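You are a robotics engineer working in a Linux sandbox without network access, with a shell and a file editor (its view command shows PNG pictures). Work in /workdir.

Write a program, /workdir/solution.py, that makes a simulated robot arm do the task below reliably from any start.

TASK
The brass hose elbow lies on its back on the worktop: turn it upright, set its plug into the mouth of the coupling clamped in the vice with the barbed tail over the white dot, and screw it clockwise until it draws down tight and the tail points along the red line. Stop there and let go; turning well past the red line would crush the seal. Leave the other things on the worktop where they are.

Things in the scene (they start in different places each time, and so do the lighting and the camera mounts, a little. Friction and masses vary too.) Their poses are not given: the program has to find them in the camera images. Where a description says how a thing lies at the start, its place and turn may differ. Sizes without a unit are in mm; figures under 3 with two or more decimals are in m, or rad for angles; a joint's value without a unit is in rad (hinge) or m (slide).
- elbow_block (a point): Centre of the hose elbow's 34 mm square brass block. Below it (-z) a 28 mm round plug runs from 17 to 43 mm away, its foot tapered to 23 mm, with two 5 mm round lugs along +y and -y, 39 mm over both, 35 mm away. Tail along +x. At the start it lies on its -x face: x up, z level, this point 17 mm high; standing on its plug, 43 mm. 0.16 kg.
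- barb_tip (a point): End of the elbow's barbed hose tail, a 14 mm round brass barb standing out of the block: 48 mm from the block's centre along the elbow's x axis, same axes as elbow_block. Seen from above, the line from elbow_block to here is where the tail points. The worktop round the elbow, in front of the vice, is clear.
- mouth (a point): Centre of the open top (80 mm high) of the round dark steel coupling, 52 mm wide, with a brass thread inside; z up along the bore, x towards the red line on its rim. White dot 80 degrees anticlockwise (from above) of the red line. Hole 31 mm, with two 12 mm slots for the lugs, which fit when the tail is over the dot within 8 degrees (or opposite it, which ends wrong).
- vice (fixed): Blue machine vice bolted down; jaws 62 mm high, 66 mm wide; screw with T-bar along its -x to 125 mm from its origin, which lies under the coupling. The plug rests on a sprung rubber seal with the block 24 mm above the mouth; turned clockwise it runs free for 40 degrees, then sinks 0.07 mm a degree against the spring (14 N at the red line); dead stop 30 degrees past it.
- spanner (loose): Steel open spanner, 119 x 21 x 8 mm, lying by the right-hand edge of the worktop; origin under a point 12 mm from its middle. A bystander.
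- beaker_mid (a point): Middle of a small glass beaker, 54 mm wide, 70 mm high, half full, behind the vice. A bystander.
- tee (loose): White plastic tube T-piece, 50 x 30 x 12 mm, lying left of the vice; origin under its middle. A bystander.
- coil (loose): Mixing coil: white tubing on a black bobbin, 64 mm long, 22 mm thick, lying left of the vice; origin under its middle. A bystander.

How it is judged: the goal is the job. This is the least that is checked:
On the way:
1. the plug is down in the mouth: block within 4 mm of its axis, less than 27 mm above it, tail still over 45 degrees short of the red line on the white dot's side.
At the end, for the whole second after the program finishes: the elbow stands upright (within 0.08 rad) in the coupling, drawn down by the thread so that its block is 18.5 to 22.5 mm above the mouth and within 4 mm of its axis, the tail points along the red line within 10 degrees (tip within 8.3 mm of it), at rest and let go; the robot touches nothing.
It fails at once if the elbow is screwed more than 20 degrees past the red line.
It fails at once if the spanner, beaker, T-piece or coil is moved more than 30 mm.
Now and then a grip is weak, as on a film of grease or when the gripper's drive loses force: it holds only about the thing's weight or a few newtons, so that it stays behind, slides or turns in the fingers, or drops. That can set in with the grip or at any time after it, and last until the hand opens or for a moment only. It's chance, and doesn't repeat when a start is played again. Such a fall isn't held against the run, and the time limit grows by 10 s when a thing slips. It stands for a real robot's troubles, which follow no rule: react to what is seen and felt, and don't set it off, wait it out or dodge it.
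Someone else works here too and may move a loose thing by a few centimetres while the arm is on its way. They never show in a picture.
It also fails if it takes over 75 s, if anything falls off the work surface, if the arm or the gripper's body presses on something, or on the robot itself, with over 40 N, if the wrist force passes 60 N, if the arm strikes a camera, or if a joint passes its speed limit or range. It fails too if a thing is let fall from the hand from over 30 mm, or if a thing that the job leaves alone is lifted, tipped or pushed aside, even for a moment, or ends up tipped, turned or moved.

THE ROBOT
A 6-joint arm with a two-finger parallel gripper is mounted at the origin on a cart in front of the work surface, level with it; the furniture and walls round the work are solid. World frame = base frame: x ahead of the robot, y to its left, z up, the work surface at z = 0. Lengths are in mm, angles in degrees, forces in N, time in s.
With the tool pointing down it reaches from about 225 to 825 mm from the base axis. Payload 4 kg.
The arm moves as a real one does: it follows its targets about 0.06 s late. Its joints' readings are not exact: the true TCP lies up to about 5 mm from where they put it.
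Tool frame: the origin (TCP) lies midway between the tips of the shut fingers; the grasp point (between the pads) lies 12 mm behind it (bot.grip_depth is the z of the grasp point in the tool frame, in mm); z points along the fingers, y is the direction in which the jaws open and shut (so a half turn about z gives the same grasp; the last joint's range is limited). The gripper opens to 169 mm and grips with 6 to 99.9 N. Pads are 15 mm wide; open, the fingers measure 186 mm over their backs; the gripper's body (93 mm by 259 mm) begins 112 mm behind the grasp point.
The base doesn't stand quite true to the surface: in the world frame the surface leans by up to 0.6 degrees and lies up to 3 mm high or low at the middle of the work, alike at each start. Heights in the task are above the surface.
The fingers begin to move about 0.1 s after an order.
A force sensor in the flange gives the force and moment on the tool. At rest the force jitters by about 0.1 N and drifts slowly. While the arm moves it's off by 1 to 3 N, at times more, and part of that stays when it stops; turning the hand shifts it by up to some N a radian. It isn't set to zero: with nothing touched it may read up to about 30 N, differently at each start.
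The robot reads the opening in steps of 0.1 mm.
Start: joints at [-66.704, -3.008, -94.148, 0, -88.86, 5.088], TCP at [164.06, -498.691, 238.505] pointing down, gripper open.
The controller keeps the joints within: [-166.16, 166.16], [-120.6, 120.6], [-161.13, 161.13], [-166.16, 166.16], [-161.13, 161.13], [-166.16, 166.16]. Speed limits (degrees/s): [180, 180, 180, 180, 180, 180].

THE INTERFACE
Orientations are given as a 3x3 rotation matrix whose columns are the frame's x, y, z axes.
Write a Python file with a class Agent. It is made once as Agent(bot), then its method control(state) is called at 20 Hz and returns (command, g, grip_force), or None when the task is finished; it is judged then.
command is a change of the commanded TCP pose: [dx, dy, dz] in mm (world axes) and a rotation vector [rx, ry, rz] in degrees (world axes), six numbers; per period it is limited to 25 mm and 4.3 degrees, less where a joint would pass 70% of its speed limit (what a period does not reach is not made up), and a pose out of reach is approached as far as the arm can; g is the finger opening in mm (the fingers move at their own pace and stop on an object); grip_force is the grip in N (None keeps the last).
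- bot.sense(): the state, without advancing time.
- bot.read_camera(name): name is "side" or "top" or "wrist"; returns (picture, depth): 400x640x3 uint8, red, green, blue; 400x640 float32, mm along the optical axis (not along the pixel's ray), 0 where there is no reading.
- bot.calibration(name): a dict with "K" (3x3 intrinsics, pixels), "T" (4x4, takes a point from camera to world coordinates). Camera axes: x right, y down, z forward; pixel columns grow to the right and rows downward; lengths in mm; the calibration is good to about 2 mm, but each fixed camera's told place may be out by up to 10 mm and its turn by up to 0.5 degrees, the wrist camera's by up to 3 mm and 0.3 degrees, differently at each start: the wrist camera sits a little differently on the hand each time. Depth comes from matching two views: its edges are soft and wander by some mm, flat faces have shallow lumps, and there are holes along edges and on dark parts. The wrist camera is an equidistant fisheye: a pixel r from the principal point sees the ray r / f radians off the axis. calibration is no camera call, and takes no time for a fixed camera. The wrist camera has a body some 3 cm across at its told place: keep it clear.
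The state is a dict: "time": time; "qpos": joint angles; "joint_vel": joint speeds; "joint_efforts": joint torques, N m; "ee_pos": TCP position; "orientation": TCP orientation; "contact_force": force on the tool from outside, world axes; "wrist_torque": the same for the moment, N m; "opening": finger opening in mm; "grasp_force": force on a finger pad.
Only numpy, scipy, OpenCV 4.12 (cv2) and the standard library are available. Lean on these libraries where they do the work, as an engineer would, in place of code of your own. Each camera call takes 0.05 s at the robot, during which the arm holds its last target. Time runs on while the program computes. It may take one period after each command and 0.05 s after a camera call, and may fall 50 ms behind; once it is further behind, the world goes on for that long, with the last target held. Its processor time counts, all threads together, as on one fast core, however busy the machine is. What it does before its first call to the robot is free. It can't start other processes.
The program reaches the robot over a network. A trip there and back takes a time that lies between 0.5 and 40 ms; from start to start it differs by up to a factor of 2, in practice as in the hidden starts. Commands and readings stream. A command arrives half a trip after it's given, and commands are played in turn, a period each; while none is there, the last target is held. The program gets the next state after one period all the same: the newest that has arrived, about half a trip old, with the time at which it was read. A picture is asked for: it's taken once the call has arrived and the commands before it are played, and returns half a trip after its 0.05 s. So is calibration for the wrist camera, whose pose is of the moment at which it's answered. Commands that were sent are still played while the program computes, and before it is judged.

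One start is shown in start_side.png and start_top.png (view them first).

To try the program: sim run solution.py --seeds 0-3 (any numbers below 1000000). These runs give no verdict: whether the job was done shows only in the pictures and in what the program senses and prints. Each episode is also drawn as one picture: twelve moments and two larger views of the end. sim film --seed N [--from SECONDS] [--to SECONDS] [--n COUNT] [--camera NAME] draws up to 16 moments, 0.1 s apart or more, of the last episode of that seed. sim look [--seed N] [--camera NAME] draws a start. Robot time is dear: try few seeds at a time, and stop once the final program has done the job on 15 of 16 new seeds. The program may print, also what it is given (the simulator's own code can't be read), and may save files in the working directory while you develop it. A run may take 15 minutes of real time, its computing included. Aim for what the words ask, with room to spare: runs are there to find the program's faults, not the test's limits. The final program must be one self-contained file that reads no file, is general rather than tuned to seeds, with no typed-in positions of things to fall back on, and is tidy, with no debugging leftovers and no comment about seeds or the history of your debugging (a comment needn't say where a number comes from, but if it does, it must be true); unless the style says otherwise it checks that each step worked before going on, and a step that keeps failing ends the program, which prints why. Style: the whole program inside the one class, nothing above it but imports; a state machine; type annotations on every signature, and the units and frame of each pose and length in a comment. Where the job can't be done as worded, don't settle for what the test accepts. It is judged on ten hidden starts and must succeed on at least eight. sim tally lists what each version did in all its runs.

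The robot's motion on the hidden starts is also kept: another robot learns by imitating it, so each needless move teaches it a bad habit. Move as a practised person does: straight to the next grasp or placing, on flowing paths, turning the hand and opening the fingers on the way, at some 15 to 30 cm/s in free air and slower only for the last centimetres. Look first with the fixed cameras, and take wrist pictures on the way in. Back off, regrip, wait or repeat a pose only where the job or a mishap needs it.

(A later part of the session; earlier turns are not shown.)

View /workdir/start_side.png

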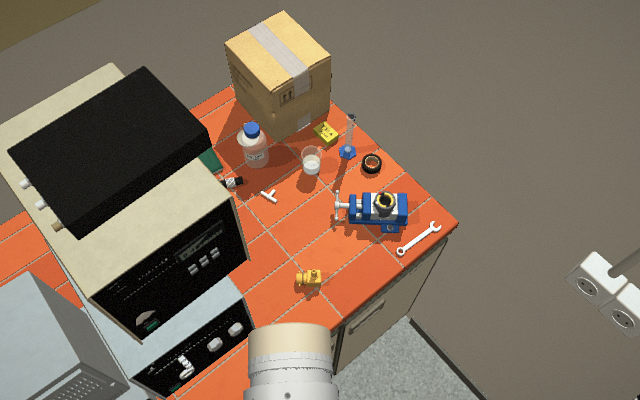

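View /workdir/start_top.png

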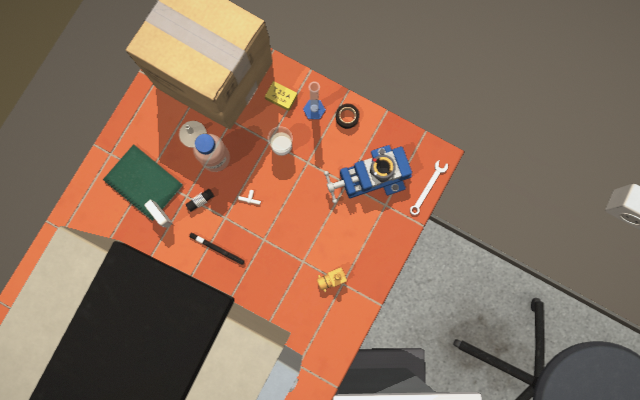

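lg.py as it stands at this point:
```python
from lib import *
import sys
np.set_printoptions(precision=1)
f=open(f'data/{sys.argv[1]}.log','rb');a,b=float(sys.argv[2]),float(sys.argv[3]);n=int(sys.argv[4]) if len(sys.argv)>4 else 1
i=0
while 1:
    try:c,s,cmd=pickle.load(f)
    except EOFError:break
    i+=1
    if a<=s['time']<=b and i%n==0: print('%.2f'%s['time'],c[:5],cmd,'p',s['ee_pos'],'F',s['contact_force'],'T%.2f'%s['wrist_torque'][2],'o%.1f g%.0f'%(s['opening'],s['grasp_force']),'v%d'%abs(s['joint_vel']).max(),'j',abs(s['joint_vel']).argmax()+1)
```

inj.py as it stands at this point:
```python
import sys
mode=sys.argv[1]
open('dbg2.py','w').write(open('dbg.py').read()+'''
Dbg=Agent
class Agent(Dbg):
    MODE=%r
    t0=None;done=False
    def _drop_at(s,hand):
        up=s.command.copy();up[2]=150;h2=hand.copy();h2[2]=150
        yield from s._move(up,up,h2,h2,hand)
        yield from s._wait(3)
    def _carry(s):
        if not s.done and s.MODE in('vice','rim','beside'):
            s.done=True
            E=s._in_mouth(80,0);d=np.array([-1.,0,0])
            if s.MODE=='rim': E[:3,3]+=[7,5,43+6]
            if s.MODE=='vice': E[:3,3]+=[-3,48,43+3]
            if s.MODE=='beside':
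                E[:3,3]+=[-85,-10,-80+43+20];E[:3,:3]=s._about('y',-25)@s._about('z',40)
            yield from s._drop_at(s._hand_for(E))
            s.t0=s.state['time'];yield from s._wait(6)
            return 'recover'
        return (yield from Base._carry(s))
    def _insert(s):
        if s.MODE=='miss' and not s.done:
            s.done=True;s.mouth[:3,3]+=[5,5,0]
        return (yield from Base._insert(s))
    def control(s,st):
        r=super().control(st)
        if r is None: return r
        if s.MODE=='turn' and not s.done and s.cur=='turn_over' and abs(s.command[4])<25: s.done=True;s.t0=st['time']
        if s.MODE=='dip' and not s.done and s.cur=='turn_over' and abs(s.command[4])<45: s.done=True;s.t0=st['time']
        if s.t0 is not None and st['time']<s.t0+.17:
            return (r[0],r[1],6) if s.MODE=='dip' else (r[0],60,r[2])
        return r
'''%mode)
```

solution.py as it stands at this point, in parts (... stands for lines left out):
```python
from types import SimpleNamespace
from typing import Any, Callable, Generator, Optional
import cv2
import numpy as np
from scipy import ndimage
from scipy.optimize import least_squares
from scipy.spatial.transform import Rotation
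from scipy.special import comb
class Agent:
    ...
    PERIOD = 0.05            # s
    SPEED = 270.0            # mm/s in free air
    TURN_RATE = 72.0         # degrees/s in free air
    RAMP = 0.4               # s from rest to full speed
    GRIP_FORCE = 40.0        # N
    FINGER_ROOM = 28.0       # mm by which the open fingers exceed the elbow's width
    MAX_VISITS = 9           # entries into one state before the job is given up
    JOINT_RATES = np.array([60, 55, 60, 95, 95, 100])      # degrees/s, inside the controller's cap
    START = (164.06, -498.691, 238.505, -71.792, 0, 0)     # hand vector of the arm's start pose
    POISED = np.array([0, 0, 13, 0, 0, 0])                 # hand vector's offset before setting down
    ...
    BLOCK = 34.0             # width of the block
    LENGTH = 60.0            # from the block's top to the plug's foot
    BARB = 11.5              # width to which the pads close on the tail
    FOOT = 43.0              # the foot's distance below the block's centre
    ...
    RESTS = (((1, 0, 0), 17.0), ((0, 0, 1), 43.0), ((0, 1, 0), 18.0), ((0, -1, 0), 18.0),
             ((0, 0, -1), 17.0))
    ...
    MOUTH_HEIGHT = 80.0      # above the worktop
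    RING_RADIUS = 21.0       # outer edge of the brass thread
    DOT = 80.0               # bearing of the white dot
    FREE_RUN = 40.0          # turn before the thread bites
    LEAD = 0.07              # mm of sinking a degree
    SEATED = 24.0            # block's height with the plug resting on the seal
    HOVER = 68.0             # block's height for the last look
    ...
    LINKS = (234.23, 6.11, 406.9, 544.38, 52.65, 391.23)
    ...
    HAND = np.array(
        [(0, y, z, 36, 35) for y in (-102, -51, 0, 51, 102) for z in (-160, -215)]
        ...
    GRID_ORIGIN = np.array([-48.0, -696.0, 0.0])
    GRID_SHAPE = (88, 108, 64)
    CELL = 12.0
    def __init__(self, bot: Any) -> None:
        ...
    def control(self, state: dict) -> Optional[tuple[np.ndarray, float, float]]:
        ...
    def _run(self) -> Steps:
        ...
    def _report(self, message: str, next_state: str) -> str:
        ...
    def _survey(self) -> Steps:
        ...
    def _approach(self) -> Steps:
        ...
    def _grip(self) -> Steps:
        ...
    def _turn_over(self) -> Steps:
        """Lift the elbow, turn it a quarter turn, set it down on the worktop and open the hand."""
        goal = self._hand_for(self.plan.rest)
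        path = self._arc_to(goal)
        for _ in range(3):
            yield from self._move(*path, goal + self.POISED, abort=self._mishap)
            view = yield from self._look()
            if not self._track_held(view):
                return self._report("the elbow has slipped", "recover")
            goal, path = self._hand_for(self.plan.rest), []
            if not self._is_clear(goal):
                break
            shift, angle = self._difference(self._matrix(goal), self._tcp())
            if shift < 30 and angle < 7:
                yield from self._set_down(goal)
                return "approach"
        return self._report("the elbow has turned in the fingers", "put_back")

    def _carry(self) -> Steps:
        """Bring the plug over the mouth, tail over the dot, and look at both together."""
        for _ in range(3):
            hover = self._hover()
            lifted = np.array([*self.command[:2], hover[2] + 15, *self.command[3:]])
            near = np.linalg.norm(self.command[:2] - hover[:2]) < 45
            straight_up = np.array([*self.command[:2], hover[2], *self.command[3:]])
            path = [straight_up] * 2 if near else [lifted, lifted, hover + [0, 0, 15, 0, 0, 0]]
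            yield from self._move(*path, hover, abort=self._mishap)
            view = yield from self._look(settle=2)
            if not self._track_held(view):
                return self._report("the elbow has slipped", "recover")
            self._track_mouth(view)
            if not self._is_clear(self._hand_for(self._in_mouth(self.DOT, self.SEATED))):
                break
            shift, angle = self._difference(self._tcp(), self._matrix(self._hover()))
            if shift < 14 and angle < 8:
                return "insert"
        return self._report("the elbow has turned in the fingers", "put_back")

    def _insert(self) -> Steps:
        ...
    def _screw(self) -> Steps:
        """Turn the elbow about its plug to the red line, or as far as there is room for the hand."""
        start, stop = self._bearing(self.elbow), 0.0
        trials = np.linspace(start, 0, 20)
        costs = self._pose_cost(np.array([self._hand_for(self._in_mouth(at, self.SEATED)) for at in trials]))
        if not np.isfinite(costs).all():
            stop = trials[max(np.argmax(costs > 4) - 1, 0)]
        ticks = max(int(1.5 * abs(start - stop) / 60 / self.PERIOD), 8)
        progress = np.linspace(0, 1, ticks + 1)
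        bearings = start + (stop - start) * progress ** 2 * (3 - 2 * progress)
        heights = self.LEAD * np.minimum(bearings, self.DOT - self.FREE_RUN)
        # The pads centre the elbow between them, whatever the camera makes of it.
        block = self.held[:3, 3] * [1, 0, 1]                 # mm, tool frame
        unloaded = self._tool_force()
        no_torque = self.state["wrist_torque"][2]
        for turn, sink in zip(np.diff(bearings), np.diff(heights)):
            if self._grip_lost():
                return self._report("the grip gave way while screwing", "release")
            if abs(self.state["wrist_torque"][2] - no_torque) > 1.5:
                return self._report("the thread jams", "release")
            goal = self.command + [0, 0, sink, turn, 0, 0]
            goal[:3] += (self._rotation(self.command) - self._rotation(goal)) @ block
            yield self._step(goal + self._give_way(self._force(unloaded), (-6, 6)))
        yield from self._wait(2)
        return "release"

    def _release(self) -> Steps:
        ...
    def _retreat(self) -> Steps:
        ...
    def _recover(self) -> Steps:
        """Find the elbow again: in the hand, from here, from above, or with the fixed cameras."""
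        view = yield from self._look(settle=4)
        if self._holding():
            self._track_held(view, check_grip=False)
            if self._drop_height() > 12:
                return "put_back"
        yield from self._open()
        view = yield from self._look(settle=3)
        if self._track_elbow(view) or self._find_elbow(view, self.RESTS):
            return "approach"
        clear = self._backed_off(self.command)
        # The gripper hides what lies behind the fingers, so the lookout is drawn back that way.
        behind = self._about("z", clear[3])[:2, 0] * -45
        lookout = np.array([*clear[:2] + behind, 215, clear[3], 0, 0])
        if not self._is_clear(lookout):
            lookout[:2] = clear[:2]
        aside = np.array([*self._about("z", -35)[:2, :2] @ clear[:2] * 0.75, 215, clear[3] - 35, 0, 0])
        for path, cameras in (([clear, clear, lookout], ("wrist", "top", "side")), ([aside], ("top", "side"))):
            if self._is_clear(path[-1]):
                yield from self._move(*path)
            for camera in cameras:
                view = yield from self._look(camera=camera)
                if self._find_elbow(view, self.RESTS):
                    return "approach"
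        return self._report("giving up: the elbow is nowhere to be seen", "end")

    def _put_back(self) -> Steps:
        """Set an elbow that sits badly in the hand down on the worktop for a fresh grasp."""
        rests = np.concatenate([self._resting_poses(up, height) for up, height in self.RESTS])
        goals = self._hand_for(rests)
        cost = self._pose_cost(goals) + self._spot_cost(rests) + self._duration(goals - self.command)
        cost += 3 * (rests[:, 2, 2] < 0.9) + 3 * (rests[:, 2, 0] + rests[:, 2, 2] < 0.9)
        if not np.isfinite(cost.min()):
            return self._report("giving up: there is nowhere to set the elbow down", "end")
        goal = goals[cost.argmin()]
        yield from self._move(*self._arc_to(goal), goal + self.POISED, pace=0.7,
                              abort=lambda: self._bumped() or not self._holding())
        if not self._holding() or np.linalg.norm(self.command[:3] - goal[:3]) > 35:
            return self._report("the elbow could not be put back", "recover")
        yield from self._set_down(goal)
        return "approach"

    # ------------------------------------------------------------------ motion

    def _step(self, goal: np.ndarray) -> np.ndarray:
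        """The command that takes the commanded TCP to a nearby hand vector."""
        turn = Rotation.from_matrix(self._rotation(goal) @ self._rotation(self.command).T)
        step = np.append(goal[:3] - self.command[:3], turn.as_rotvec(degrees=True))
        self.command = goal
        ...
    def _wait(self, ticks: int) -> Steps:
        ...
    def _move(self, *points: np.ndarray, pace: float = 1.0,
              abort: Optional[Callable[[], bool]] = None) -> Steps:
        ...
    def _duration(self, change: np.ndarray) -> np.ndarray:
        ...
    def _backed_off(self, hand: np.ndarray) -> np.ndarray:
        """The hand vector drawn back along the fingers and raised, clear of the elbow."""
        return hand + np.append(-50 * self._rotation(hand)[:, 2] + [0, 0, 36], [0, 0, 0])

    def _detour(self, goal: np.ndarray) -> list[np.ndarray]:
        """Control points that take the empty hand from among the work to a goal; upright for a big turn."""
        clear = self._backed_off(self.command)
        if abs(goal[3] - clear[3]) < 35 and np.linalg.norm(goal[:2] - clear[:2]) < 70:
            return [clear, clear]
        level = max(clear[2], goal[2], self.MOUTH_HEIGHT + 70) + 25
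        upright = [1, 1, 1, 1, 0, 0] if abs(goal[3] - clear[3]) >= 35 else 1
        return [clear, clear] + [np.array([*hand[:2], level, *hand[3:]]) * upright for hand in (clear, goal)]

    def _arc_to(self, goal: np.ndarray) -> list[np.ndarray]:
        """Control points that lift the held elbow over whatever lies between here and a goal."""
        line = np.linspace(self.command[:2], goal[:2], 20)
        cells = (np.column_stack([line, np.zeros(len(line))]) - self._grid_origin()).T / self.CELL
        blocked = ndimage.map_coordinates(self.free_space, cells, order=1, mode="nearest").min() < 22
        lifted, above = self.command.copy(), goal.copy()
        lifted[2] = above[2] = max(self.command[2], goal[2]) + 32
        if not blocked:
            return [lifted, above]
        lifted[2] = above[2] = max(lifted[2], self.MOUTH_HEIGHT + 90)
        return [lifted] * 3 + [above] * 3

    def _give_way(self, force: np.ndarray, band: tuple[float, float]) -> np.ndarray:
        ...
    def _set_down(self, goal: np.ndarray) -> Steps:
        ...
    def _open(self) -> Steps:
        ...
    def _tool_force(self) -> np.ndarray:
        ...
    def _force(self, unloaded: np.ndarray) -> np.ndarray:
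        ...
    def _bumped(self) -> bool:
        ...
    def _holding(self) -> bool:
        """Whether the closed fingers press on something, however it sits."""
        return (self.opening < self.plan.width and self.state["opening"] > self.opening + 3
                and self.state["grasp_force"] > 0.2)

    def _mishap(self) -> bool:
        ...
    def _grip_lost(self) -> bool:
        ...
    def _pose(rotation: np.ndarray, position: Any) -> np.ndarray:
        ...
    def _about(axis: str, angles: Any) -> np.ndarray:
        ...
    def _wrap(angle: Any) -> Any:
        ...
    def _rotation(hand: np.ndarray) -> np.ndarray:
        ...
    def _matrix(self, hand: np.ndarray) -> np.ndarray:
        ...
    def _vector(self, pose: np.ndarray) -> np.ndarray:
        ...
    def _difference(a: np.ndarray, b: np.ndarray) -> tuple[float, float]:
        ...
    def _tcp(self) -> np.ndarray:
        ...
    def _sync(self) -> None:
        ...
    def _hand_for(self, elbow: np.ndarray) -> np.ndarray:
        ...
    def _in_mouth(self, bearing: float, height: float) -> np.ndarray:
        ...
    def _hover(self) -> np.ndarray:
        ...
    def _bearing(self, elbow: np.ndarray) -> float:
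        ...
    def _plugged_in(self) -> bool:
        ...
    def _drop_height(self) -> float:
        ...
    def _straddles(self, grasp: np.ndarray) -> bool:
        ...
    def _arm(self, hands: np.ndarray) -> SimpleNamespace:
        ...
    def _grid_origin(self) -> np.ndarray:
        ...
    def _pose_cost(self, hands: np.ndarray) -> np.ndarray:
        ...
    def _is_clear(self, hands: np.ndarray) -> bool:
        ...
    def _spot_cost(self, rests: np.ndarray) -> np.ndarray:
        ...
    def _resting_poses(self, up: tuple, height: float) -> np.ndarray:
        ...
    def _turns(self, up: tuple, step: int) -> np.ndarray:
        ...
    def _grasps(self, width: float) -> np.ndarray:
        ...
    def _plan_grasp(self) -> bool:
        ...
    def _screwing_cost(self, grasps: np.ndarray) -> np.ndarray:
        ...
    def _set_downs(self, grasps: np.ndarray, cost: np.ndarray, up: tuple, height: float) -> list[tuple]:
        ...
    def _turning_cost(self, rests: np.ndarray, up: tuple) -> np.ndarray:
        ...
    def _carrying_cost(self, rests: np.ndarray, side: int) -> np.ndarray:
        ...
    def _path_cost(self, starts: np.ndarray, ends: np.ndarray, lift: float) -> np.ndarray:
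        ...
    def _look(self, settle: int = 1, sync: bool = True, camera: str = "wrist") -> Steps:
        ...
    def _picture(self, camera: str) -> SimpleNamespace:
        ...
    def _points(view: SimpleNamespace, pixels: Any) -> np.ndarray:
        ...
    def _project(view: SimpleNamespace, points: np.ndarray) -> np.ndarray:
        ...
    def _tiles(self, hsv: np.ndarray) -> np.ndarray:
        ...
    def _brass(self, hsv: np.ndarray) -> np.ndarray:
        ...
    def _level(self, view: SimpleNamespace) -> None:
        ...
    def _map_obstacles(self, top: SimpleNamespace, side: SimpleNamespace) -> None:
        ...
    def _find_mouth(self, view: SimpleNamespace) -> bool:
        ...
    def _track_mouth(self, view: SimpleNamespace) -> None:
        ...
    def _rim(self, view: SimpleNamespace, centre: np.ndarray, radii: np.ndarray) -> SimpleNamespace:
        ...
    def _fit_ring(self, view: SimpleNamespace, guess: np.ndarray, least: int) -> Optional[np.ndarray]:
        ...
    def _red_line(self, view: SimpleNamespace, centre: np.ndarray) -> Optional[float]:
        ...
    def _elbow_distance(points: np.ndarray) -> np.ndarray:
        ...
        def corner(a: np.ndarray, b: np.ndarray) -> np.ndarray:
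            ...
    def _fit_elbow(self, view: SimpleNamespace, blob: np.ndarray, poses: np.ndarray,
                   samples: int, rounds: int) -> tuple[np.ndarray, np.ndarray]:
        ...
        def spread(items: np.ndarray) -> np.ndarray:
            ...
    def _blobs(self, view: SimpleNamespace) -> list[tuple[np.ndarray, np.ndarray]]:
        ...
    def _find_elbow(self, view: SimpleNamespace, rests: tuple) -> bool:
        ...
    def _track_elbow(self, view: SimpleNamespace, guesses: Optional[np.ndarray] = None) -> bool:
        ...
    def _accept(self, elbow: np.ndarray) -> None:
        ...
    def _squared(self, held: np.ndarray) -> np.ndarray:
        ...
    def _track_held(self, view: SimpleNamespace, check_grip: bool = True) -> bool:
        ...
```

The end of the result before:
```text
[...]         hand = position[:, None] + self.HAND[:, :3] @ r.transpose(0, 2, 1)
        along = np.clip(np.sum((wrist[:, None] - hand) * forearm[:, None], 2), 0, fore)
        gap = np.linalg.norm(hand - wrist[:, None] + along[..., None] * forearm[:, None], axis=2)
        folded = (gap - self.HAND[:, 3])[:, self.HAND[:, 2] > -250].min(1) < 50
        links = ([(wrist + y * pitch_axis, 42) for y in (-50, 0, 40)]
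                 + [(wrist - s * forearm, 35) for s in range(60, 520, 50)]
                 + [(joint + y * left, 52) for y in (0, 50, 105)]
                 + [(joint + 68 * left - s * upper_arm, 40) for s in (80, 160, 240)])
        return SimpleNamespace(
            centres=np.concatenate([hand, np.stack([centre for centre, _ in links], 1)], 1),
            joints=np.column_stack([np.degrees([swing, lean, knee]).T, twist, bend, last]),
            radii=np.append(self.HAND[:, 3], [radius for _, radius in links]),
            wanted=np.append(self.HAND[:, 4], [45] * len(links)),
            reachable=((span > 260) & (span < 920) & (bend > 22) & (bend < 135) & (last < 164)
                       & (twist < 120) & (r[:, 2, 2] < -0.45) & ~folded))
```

```bash
cd /workdir; python3 lg.py r3918_2138 5.1 6.1;python3 lg.py r3918_2138 8.2 9.7 3
```

```text
5.12 grip [ 449.   133.6   20.3 -101.9   60.    -0. ] p [449.3 132.9  20.2] F [13.3 -7.1  5.6] T-0.09 o38.6 g0 v0 j 1
5.17 grip [ 449.   133.6   20.3 -101.9   60.    -0. ] p [449.4 132.7  20.2] F [12.4 -7.2  5.6] T-0.03 o33.8 g40 v1 j 6
5.22 turn_ [ 449.   133.6   20.4 -101.9   60.    -0. ] p [449.3 132.8  20.2] F [13.1 -7.7  5.9] T-0.14 o33.8 g40 v0 j 1
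5.27 turn_ [ 449.1  133.6   21.5 -101.9   60.    -0. ] p [449.3 132.9  20.2] F [13.3 -7.5  5.5] T-0.13 o33.8 g40 v0 j 1
5.32 turn_ [ 449.2  133.4   24.4 -101.7   59.8   -0. ] p [449.3 133.   20.2] F [13.1 -8.1  5.7] T-0.14 o33.8 g40 v0 j 1
5.37 turn_ [ 450.   132.7   29.  -100.7   58.9   -0. ] p [449.3 133.2  20.4] F [12.9 -7.7  3.4] T-0.09 o33.9 g14 v8 j 6
5.42 turn_ [451.3 131.6  33.1 -99.1  57.5  -0. ] p [448.8 133.4  21.5] F [12.2 -7.4  2.3] T-0.18 o33.9 g9 v12 j 4
5.47 turn_ [452.9 130.1  36.8 -97.   55.7  -0. ] p [447.5 133.4  24.4] F [ 9.8 -6.5  3.6] T0.10 o33.9 g9 v24 j 4
5.52 turn_ [454.8 128.4  40.  -94.6  53.6  -0. ] p [448.1 132.7  28.5] F [10.9 -6.6  4.5] T0.07 o33.9 g9 v34 j 4
5.57 turn_ [456.8 126.5  42.7 -92.   51.3  -0. ] p [449.8 131.4  32.5] F [11.8 -6.6  4.8] T0.02 o33.9 g9 v42 j 4
5.62 turn_ [458.9 124.7  45.  -89.4  48.9  -0. ] p [452.  129.6  36.1] F [11.5 -6.8  5.2] T-0.01 o33.7 g9 v48 j 4
5.67 turn_ [460.9 122.8  47.  -86.8  46.6  -0. ] p [454.4 127.8  39.2] F [11.8 -6.2  4.6] T-0.06 o32.0 g40 v51 j 4
5.72 turn_ [460.9 122.8  47.  -86.8  46.6  -0. ] p [456.9 125.7  41.8] F [11.9 -5.8  3.3] T-0.07 o30.8 g40 v51 j 4
5.77 recov [460.9 122.8  47.  -86.8  46.6  -0. ] p [459.6 124.2  44.6] F [14.4 -9.8  7.3] T-0.05 o30.7 g40 v33 j 4
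5.88 recov [460.9 122.8  47.  -86.8  46.6  -0. ] p [460.9 124.6  46.6] F [11.  -5.7  1.4] T0.17 o30.5 g40 v4 j 4
5.93 recov [460.9 122.8  47.  -86.8  46.6  -0. ] p [460.8 123.7  46.6] F [13.6 -5.4  2.9] T-0.05 o30.5 g40 v1 j 1
5.98 recov [460.9 122.8  47.  -86.8  46.6  -0. ] p [460.8 122.9  46.6] F [13.  -7.4  4.5] T-0.04 o30.5 g40 v0 j 4
6.03 put_b [460.9 122.8  47.1 -86.8  46.6  -0. ] p [460.7 122.9  46.6] F [12.5 -5.4  2.9] T-0.01 o30.5 g40 v0 j 5
8.25 put_b [501.1  72.5  65.8 -15.7 -21.5  -0. ] p [495.9  77.4  67.1] F [ 7.5 -4.5 -1.1] T0.18 o30.5 g40 v34 j 3
8.40 put_b [504.1  68.7  62.9 -10.4 -26.6  -0. ] p [499.   73.1  64.8] F [ 7.1 -4.4 -1.7] T0.17 o30.5 g40 v37 j 5
8.55 put_b [507.1  64.9  58.6  -5.  -31.7  -0. ] p [502.2  69.3  61.6] F [ 6.4 -5.6 -2.6] T0.19 o30.5 g40 v42 j 5
8.70 put_b [509.4  62.   52.1  -1.  -35.6  -0. ] p [505.2  65.7  56.6] F [ 6.4 -6.9 -3.3] T0.13 o30.5 g40 v43 j 5
8.85 put_b [509.9  61.4  46.5  -0.  -36.5  -0. ] p [507.   62.4  49.2] F [ 5.3 -6.8 -3.1] T0.15 o30.5 g40 v22 j 5
9.00 put_b [509.9  61.4  42.4  -0.  -36.5  -0. ] p [508.5  61.   46.1] F [ 6.7 -7.2 -2.7] T0.11 o30.4 g40 v5 j 5
9.15 put_b [509.9  61.4  37.3  -0.  -36.5  -0. ] p [510.   61.8  42. ] F [ 6.8 -7.1 -3.5] T0.13 o30.5 g40 v6 j 5
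9.30 put_b [509.9  61.4  35.4  -0.  -36.5  -0. ] p [509.6  61.4  36.7] F [ 7.4 -6.3 -2.7] T0.12 o30.4 g40 v3 j 5
9.45 put_b [509.9  61.4  34.9  -0.  -36.5  -0. ] p [510.1  61.4  35.4] F [ 7.1 -6.9 -1.7] T0.14 o30.5 g40 v1 j 5
9.60 appro [510.   61.4  34.9  -0.  -36.5   0. ] p [510.3  61.5  35.4] F [ 7.5 -6.7 -1. ] T0.14 o42.5 g0 v0 j 4
```

```bash
cd /workdir; python3 - <<'E'
s=open('solution.py').read()
def R(a,b):
    global s
    assert s.count(a)==1,(s.count(a),a)
    s=s.replace(a,b)
def S(a,b,new):
    global s
    i=s.index(a);j=s.index(b,i);s=s[:i]+new+s[j:]
S("    def _put_back(","    # ------------------------------------------------------------------ motion",'''    def _put_back(self) -> Steps:
        """Choose the quickest way to set down an elbow that sits badly in the hand."""
        yield from self._wait(1)
        rests = np.concatenate([self._resting_poses(up, height) for up, height in self.RESTS])
        goals = self._hand_for(rests)
        cost = self._pose_cost(goals) + self._spot_cost(rests) + 3 * self._duration(goals - self.command)
        # On its back or its plug it is nearest to being done.
        cost += 1.5 * (rests[:, 2, 0] + rests[:, 2, 2] < 0.9)
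        if not np.isfinite(cost.min()):
            return self._report("giving up: there is nowhere to set the elbow down", "end")
        self.plan.rest, self.plan.width = rests[cost.argmin()], self.state["opening"]
        return "turn_over" if self._holding() else "recover"

''')
R('"""Lift the elbow, turn it a quarter turn, set it down on the worktop and open the hand."""','"""Turn the held elbow into its planned resting pose, set it down and open the hand."""')
R('''        path = self._arc_to(goal)
        for _ in range(3):
            yield from self._move(*path, goal + self.POISED''','''        for _ in range(3):
            yield from self._move(*self._arc_to(goal), goal + self.POISED''')
R("goal, path = self._hand_for(self.plan.rest), []","goal = self._hand_for(self.plan.rest)")
R('''        lifted[2] = above[2] = max(self.command[2], goal[2]) + 32
        if not blocked:''','''        lift = min(40 * self._duration(goal - self.command), 32)           # mm
        lifted[2] = above[2] = max(max(self.command[2], goal[2]) + lift, goal[2] + self.POISED[2])
        if not blocked:''')
R('''        if self._holding():
            self._track_held(view, check_grip=False)
            if self._drop_height() > 12:''','''        if self._holding():
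            seen_elsewhere = (not self._track_held(view, check_grip=False)
                              and np.linalg.norm(self.elbow[:3, 3] - self.state["ee_pos"]) > 55)
            if not seen_elsewhere and self._drop_height() > 12:''')
R('''        return (self.opening < self.plan.width and self.state["opening"] > self.opening + 3
                and self.state["grasp_force"] > 0.2)''','''        return (self.opening < self.plan.opening and self.state["opening"] > self.opening + 1
                and self.state["grasp_force"] > 0.2)''')
R("        # The pads centre the elbow between them, whatever","        # The pads centre the elbow between them, whatever")
R('''        """The hand vector drawn back along the fingers and raised, clear of the elbow."""''','''        """The hand vector drawn back along the fingers and raised (mm), clear of the elbow."""''')
R('''        level = max(clear[2], goal[2], self.MOUTH_HEIGHT + 70) + 25
''','''        level = max(clear[2], goal[2], self.MOUTH_HEIGHT + 70) + 25         # mm, world
''')
R('''        # The gripper hides what lies behind the fingers, so the lookout is drawn back that way.
''','''        # Hand vectors to look from. The gripper hides what lies behind the fingers, so the lookout
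        # is drawn back that way; swung aside, the arm is out of the fixed cameras' sight lines.
''')
open('solution.py','w').write(s)
i=open('inj.py').read()
i=i.replace("    def _insert(s):","""    def _turn_over(s):
        if s.MODE=='edge' and not s.done:
            s.done=True;s.GRIP_FORCE=6.
            yield from s._move(s.command+[0,0,22,0,8,0]);s.GRIP_FORCE=40.
            return 'put_back'
        return (yield from Base._turn_over(s))
    def _insert(s):
        if s.MODE=='back' and not s.done:
            s.done=True;return 'put_back'""")
open('inj.py','w').write(i)
E
awk 'length>112{print FNR": "$0}' solution.py
python3 dev.py; show(){ grep -vE "drawn|^1 run|printed|ring.*80\. \]" | cut -c1-210; }
python3 inj.py edge; sim run dbg2.py --seeds 116 | show; python3 inj.py back; sim run dbg2.py --seeds 117 | show
```

```text
985:             step = np.linalg.solve(weighted @ jacobian + damping / slack ** 2, weighted @ error[..., None])[..., 0]
seed 116: ran (21.43 s, 0.39 s of it while the program computed)
  peaks (forces smoothed over 0.04 s; joint_speed as a share of its limit): {'wrist_N': 12.28, 'joint_speed': 0.55}
    [0.00 survey] tag r3873_1995
      fit 0.99 [433.7 149.2  17. ] up [57.3 -0.   0. ] hand [-529.9 -456.6  222.2] brg 56.4 dm [-192.5   18.   -63. ] [0.14 approach] 
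      plan 0.09s 34.0 [434.9 156.   15.  -99.6  60.    0. ] [0.] [457.4  97.4  36.1  45.  -30.   -0. ] [0.] 
      fit 0.97 [436.9 142.   18.4] up [57.3  0.3  1. ] hand [34.8 -5.6 54.3] brg -40.4 dm [-189.2   10.8  -61.6] [4.52 grip] 
      fit 0.93 [436.9 141.4  18.1] up [57.3  0.1 -0.1] hand [ 2.5 -0.5 -8. ] brg -162.3 dm [-189.3   10.2  -61.9] [5.00 turn_over] [5.45 put_back] [5.50 turn_over] 
      fit 0.91 [422.1 131.4  31.3] up [57.3  0.2  0.5] hand [ 1.8 -0.7 -7. ] brg -48.2 dm [-204.1    0.3  -48.7] [7.08 approach] 
      plan 0.09s 34.0 [ 421.8  139.3   16.1 -104.9   60.1    0.1] [0.] [457.4  97.4  36.1  45.  -30.   -0. ] [0.] [7.28 grip] 
      fit 0.93 [420.  133.1  18.2] up [57.3 -0.4  0.2] hand [ 0.5 -0.2 -7. ] brg 31.0 dm [-206.2    1.9  -61.8] [7.77 turn_over] 
      fit 0.90 [455.   97.5  57.5] up [-0.5 -0.6 57.3] hand [ 1.1 -0.8 -6.7] brg 125.1 dm [-171.2  -33.6  -22.5] [11.79 approach] 
      plan 0.01s 34.0 [454.8  94.6  35.8  44.8  -0.    0.1] [0.] [624.2 131.2  96.   -0.   -0.   -0. ] [0. 0. 0.] [12.64 grip] 
      fit 0.95 [456.6  93.1  43.1] up [ 1.2 -0.9 57.3] hand [ 0.1  4.2 -8.9] brg 124.3 dm [-169.5  -38.1  -36.9]  | ring [629.5 124.2  78.3] [13.37 carry] 
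      fit 0.89 [630.1 125.  147.1] up [ 1.2 -1.8 57.3] hand [ 3.9 -0.8 -7.9] brg 80.5 dm [ 0.6  0.8 68.7]  | ring [628.4 124.   78.8] [14.94 insert] 
      fit 0.90 [629.  124.1 102.5] up [ 0.5 -1.6 57.3] hand [ 3.7 -0.8 -7.7] brg 80.7 dm [ 0.6  0.2 23.8] [16.88 screw] [18.98 release] 
      fit 0.93 [627.7 121.4 100.8] up [ 0.3 -2.  57.3] hand [  4.   -2.4 -10.2] brg 2.6 dm [-0.7 -2.6 22. ] [19.26 retreat] 20.1 s: the elbow is screwed in with its tail on the red line
seed 117: ran (25.98 s, 0.5 s of it while the program computed)
  peaks (forces smoothed over 0.04 s; joint_speed as a share of its limit): {'wrist_N': 6.21, 'joint_speed': 0.6}; upsets: ['elbow was moved 29 mm at 2.7 s']
    [0.00 survey] tag r3933_1886
      fit 0.98 [465.2 154.2  17. ] up [57.3 -0.  -0. ] hand [-524.7 -488.   222.3] brg 161.6 dm [-201.6  123.8  -63. ] [0.12 approach] 
      plan 0.08s 34.0 [467.1 160.8  15.   73.9 -60.    0. ] [0.] [490.6 130.6  36.1  45.   30.   -0. ] [0.] 
      fit 0.41 [474.1 153.9  32.4] up [54.1 18.2  5.3] hand [-16.9  10.8  54.2] brg -77.9 dm [-192.7  123.6  -47.6] 
      fit 0.97 [485.7 180.2  20.3] up [57.3 -0.1 -0.8] hand [-13.1  14.7  84.9] brg 177.3 dm [-181.1  149.9  -59.7]  | ring [674.8  30.4  82.5] 
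      plan 0.08s 34.0 [487.7 186.9  18.3  73.4 -60.    0. ] [0.] [498.5 130.6  38.5  45.   30.   -0. ] [0.1] [5.03 grip] 
      fit 0.98 [485.  179.5  19. ] up [57.3 -0.2 -0.5] hand [-3.3 -0.9 -7.1] brg 164.7 dm [-189.8  149.1  -63.4]  | ring None [5.50 turn_over] 
      fit 0.96 [500.3 130.7  56.8] up [ 0.4  0.5 57.3] hand [-2.3  1.1 -6. ] brg -27.2 dm [-174.5  100.3  -25.6] [8.97 approach] 
      plan 0.00s 34.0 [501.4 133.4  33.5  45.    0.   -0. ] [0.] [673.   31.4  98.5 150.9  -0.   -0. ] [ 0. inf inf] [9.87 grip] 
      fit 0.98 [501.4 134.5  40. ] up [-0.8  0.1 57.3] hand [ 1.4 -0.4 -7. ] brg -26.3 dm [-173.4  104.1  -42.5]  | ring [670.5  24.6  76.2] [10.33 carry] 
      fit 0.88 [669.2  26.4 144.7] up [-0.6  0.9 57.3] hand [ 1.6  0.9 -6.8] brg 80.0 dm [-1.4  1.8 68.4]  | ring [667.6  29.1  77.6] [12.65 insert] [12.65 put_back] [12.70 turn_over] 
      fit 0.96 [494.1  95.   55.6] up [-1.4  0.1 57.3] hand [ 1.5  1.1 -7. ] brg 94.4 dm [-173.5   66.   -22. ] [15.37 approach] 
      plan 0.00s 34.0 [491.1  94.9  32.3 165.    0.    0. ] [0.] [665.9  30.   93.6 150.9  -0.   -0. ] [ 0. inf inf] [15.52 grip] 
      fit 0.98 [493.1  95.4  40.1] up [-0.4  0.6 57.3] hand [-3.  -0.1 -9.1] brg 95.2 dm [-174.6   66.3  -37.5]  | ring None [15.98 carry] 
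      fit 0.94 [667.9  28.2 146.1] up [ 0.   1.9 57.3] hand [-3.6  0.8 -8.3] brg 78.5 dm [ 0.3 -0.9 68.6]  | ring [667.9  29.   77.3] [17.60 insert] 
      fit 0.94 [668.   29.3 100.8] up [-0.2  0.8 57.3] hand [-3.5  1.1 -8.2] brg 83.6 dm [ 0.1  0.3 23.5] [19.57 screw] [20.32 release] 
      fit 0.97 [668.6  29.3 100.7] up [-0.1  1.3 57.3] hand [ -3.7   2.4 -10.2] brg 56.8 dm [ 0.7  0.3 23.4] 20.6 s: the elbow is not yet screwed home
    [20.58 approach] 
      plan 0.00s 11.5 [651.1  57.4  93.4 127.7  -0.  -25. ] [0.] [640.7  47.9  94.1 150.9  -0.  -25. ] [inf 0.  0.1] [21.38 grip] 
      fit 0.90 [670.8  29.6 101.2] up [-0.8 -1.9 57.3] hand [-34.4   1.8  -8.2] brg 56.1 dm [ 2.9  0.6 23.9] [21.95 screw] [23.45 release] 
      fit 0.90 [669.6  25.9  98.7] up [-0.6 -2.3 57.3] hand [-35.    3.3  -7.8] brg 1.9 dm [ 1.7 -3.1 21.4] [23.82 retreat] 24.7 s: the elbow is screwed in with its tail on the red line
```

```bash
cd /workdir; python3 - <<'E'
s=open('solution.py').read()
a="            step = np.linalg.solve(weighted @ jacobian + damping / slack ** 2, weighted @ error[..., None])[..., 0]\n"
assert a in s
s=s.replace(a,"            stiffness = weighted @ jacobian + damping / slack ** 2\n            step = np.linalg.solve(stiffness, weighted @ error[..., None])[..., 0]\n")
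open('solution.py','w').write(s)
import ast
t=ast.parse(s);print([type(n).__name__ for n in t.body])
print([n.name for n in ast.walk(t) if isinstance(n,ast.FunctionDef) and (n.returns is None or any(x.annotation is None for x in n.args.args if x.arg!='self'))])
E
sim run solution.py --seeds 2000-2015 > f.txt; grep -vE "printed|drawn" f.txt | sed 's/(forces smoothed.*limit)//' | cut -c1-170
cat > ends.py <<'E'
import cv2,numpy as np,re,sys
F=re.findall(r'seed (\d+) drawn, picture: (\S+)',open(sys.argv[1]).read());A=[];B=[]
for s,f in F:
    I=cv2.imread(f);w=I[675:,:600];t=cv2.resize(w[150:300,205:355],None,fx=3,fy=3,interpolation=cv2.INTER_CUBIC);cv2.putText(t,s,(4,20),0,.7,(255,255,255),2);A.append(t)
    a,b=I[20:180,70:250],I[470:630,970:1150];t=cv2.resize(np.hstack([a,b]),None,fx=1.35,fy=1.35,interpolation=cv2.INTER_CUBIC);cv2.putText(t,s,(4,20),0,.7,(255,255,255),2);B.append(t)
g=lambda L:np.vstack([np.hstack(L[i:i+4]) for i in range(0,len(L),4)])
cv2.imwrite('a.png',g(A));cv2.imwrite('b.png',g(B))
E
python3 ends.py f.txt
```

View /workdir/a.png

View /workdir/b.png

```text
['ImportFrom', 'ImportFrom', 'Import', 'Import', 'ImportFrom', 'ImportFrom', 'ImportFrom', 'ImportFrom', 'ClassDef']
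[]
seed 2000: ran (17.96 s, 0.37 s of it while the program computed)
  peaks : {'wrist_N': 8.16, 'joint_speed': 0.61}; upsets: ['elbow was moved 18 mm at 2.3 s']
    16.6 s: the elbow is screwed in with its tail on the red line
seed 2001: ran (19.25 s, 0.36 s of it while the program computed)
  peaks : {'wrist_N': 15.49, 'joint_speed': 0.58}
    17.9 s: the elbow is screwed in with its tail on the red line
seed 2002: ran (17.33 s, 0.35 s of it while the program computed)
  peaks : {'wrist_N': 10.46, 'joint_speed': 0.56}
    16.0 s: the elbow is screwed in with its tail on the red line
seed 2003: ran (18.09 s, 0.36 s of it while the program computed)
  peaks : {'wrist_N': 11.94, 'joint_speed': 0.55}
    16.8 s: the elbow is screwed in with its tail on the red line
seed 2004: ran (17.93 s, 0.53 s of it while the program computed)
  peaks : {'wrist_N': 10.9, 'joint_speed': 0.46}; upsets: ['elbow was moved 35 mm at 2.3 s']
    16.6 s: the elbow is screwed in with its tail on the red line
seed 2005: ran (18.01 s, 0.36 s of it while the program computed)
  peaks : {'wrist_N': 11.61, 'joint_speed': 0.47}; upsets: ['elbow was moved 27 mm at 2.9 s']
    16.7 s: the elbow is screwed in with its tail on the red line
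seed 2006: ran (18.35 s, 0.37 s of it while the program computed)
  peaks : {'wrist_N': 13.8, 'joint_speed': 0.56}; upsets: ['elbow was moved 24 mm at 2.8 s']
    17.0 s: the elbow is screwed in with its tail on the red line
seed 2007: ran (18.39 s, 0.49 s of it while the program computed)
  peaks : {'wrist_N': 14.26, 'joint_speed': 0.51}; upsets: ['elbow was moved 34 mm at 2.5 s']
    17.1 s: the elbow is screwed in with its tail on the red line
seed 2008: ran (18.07 s, 0.32 s of it while the program computed)
  peaks : {'wrist_N': 11.47, 'joint_speed': 0.34}
    16.7 s: the elbow is screwed in with its tail on the red line
seed 2009: ran (17.18 s, 0.35 s of it while the program computed)
  peaks : {'wrist_N': 13.91, 'joint_speed': 0.54}; upsets: ['elbow was moved 31 mm at 2.5 s']
    15.9 s: the elbow is screwed in with its tail on the red line
seed 2010: ran (18.11 s, 0.37 s of it while the program computed)
  peaks : {'wrist_N': 9.75, 'joint_speed': 0.34}
    16.8 s: the elbow is screwed in with its tail on the red line
seed 2011: ran (18.1 s, 0.35 s of it while the program computed)
  peaks : {'wrist_N': 12.49, 'joint_speed': 0.49}; upsets: ['elbow was moved 30 mm at 2.7 s']
    16.8 s: the elbow is screwed in with its tail on the red line
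seed 2012: ran (17.82 s, 0.36 s of it while the program computed)
  peaks : {'wrist_N': 10.9, 'joint_speed': 0.5}
    16.5 s: the elbow is screwed in with its tail on the red line
seed 2013: ran (17.8 s, 0.52 s of it while the program computed)
  peaks : {'wrist_N': 12.48, 'joint_speed': 0.6}; upsets: ['elbow was moved 24 mm at 2.5 s']
    16.5 s: the elbow is screwed in with its tail on the red line
seed 2014: ran (18.58 s, 0.48 s of it while the program computed)
  peaks : {'wrist_N': 5.48, 'joint_speed': 0.49}; upsets: ['elbow was moved 28 mm at 2.6 s']
    17.3 s: the elbow is screwed in with its tail on the red line
seed 2015: ran (23.24 s, 0.33 s of it while the program computed)
  peaks : {'wrist_N': 8.65, 'joint_speed': 0.58}; upsets: ['elbow was moved 31 mm at 2.9 s']
    11.8 s: the elbow has slipped
    21.9 s: the elbow is screwed in with its tail on the red line
16 run
```

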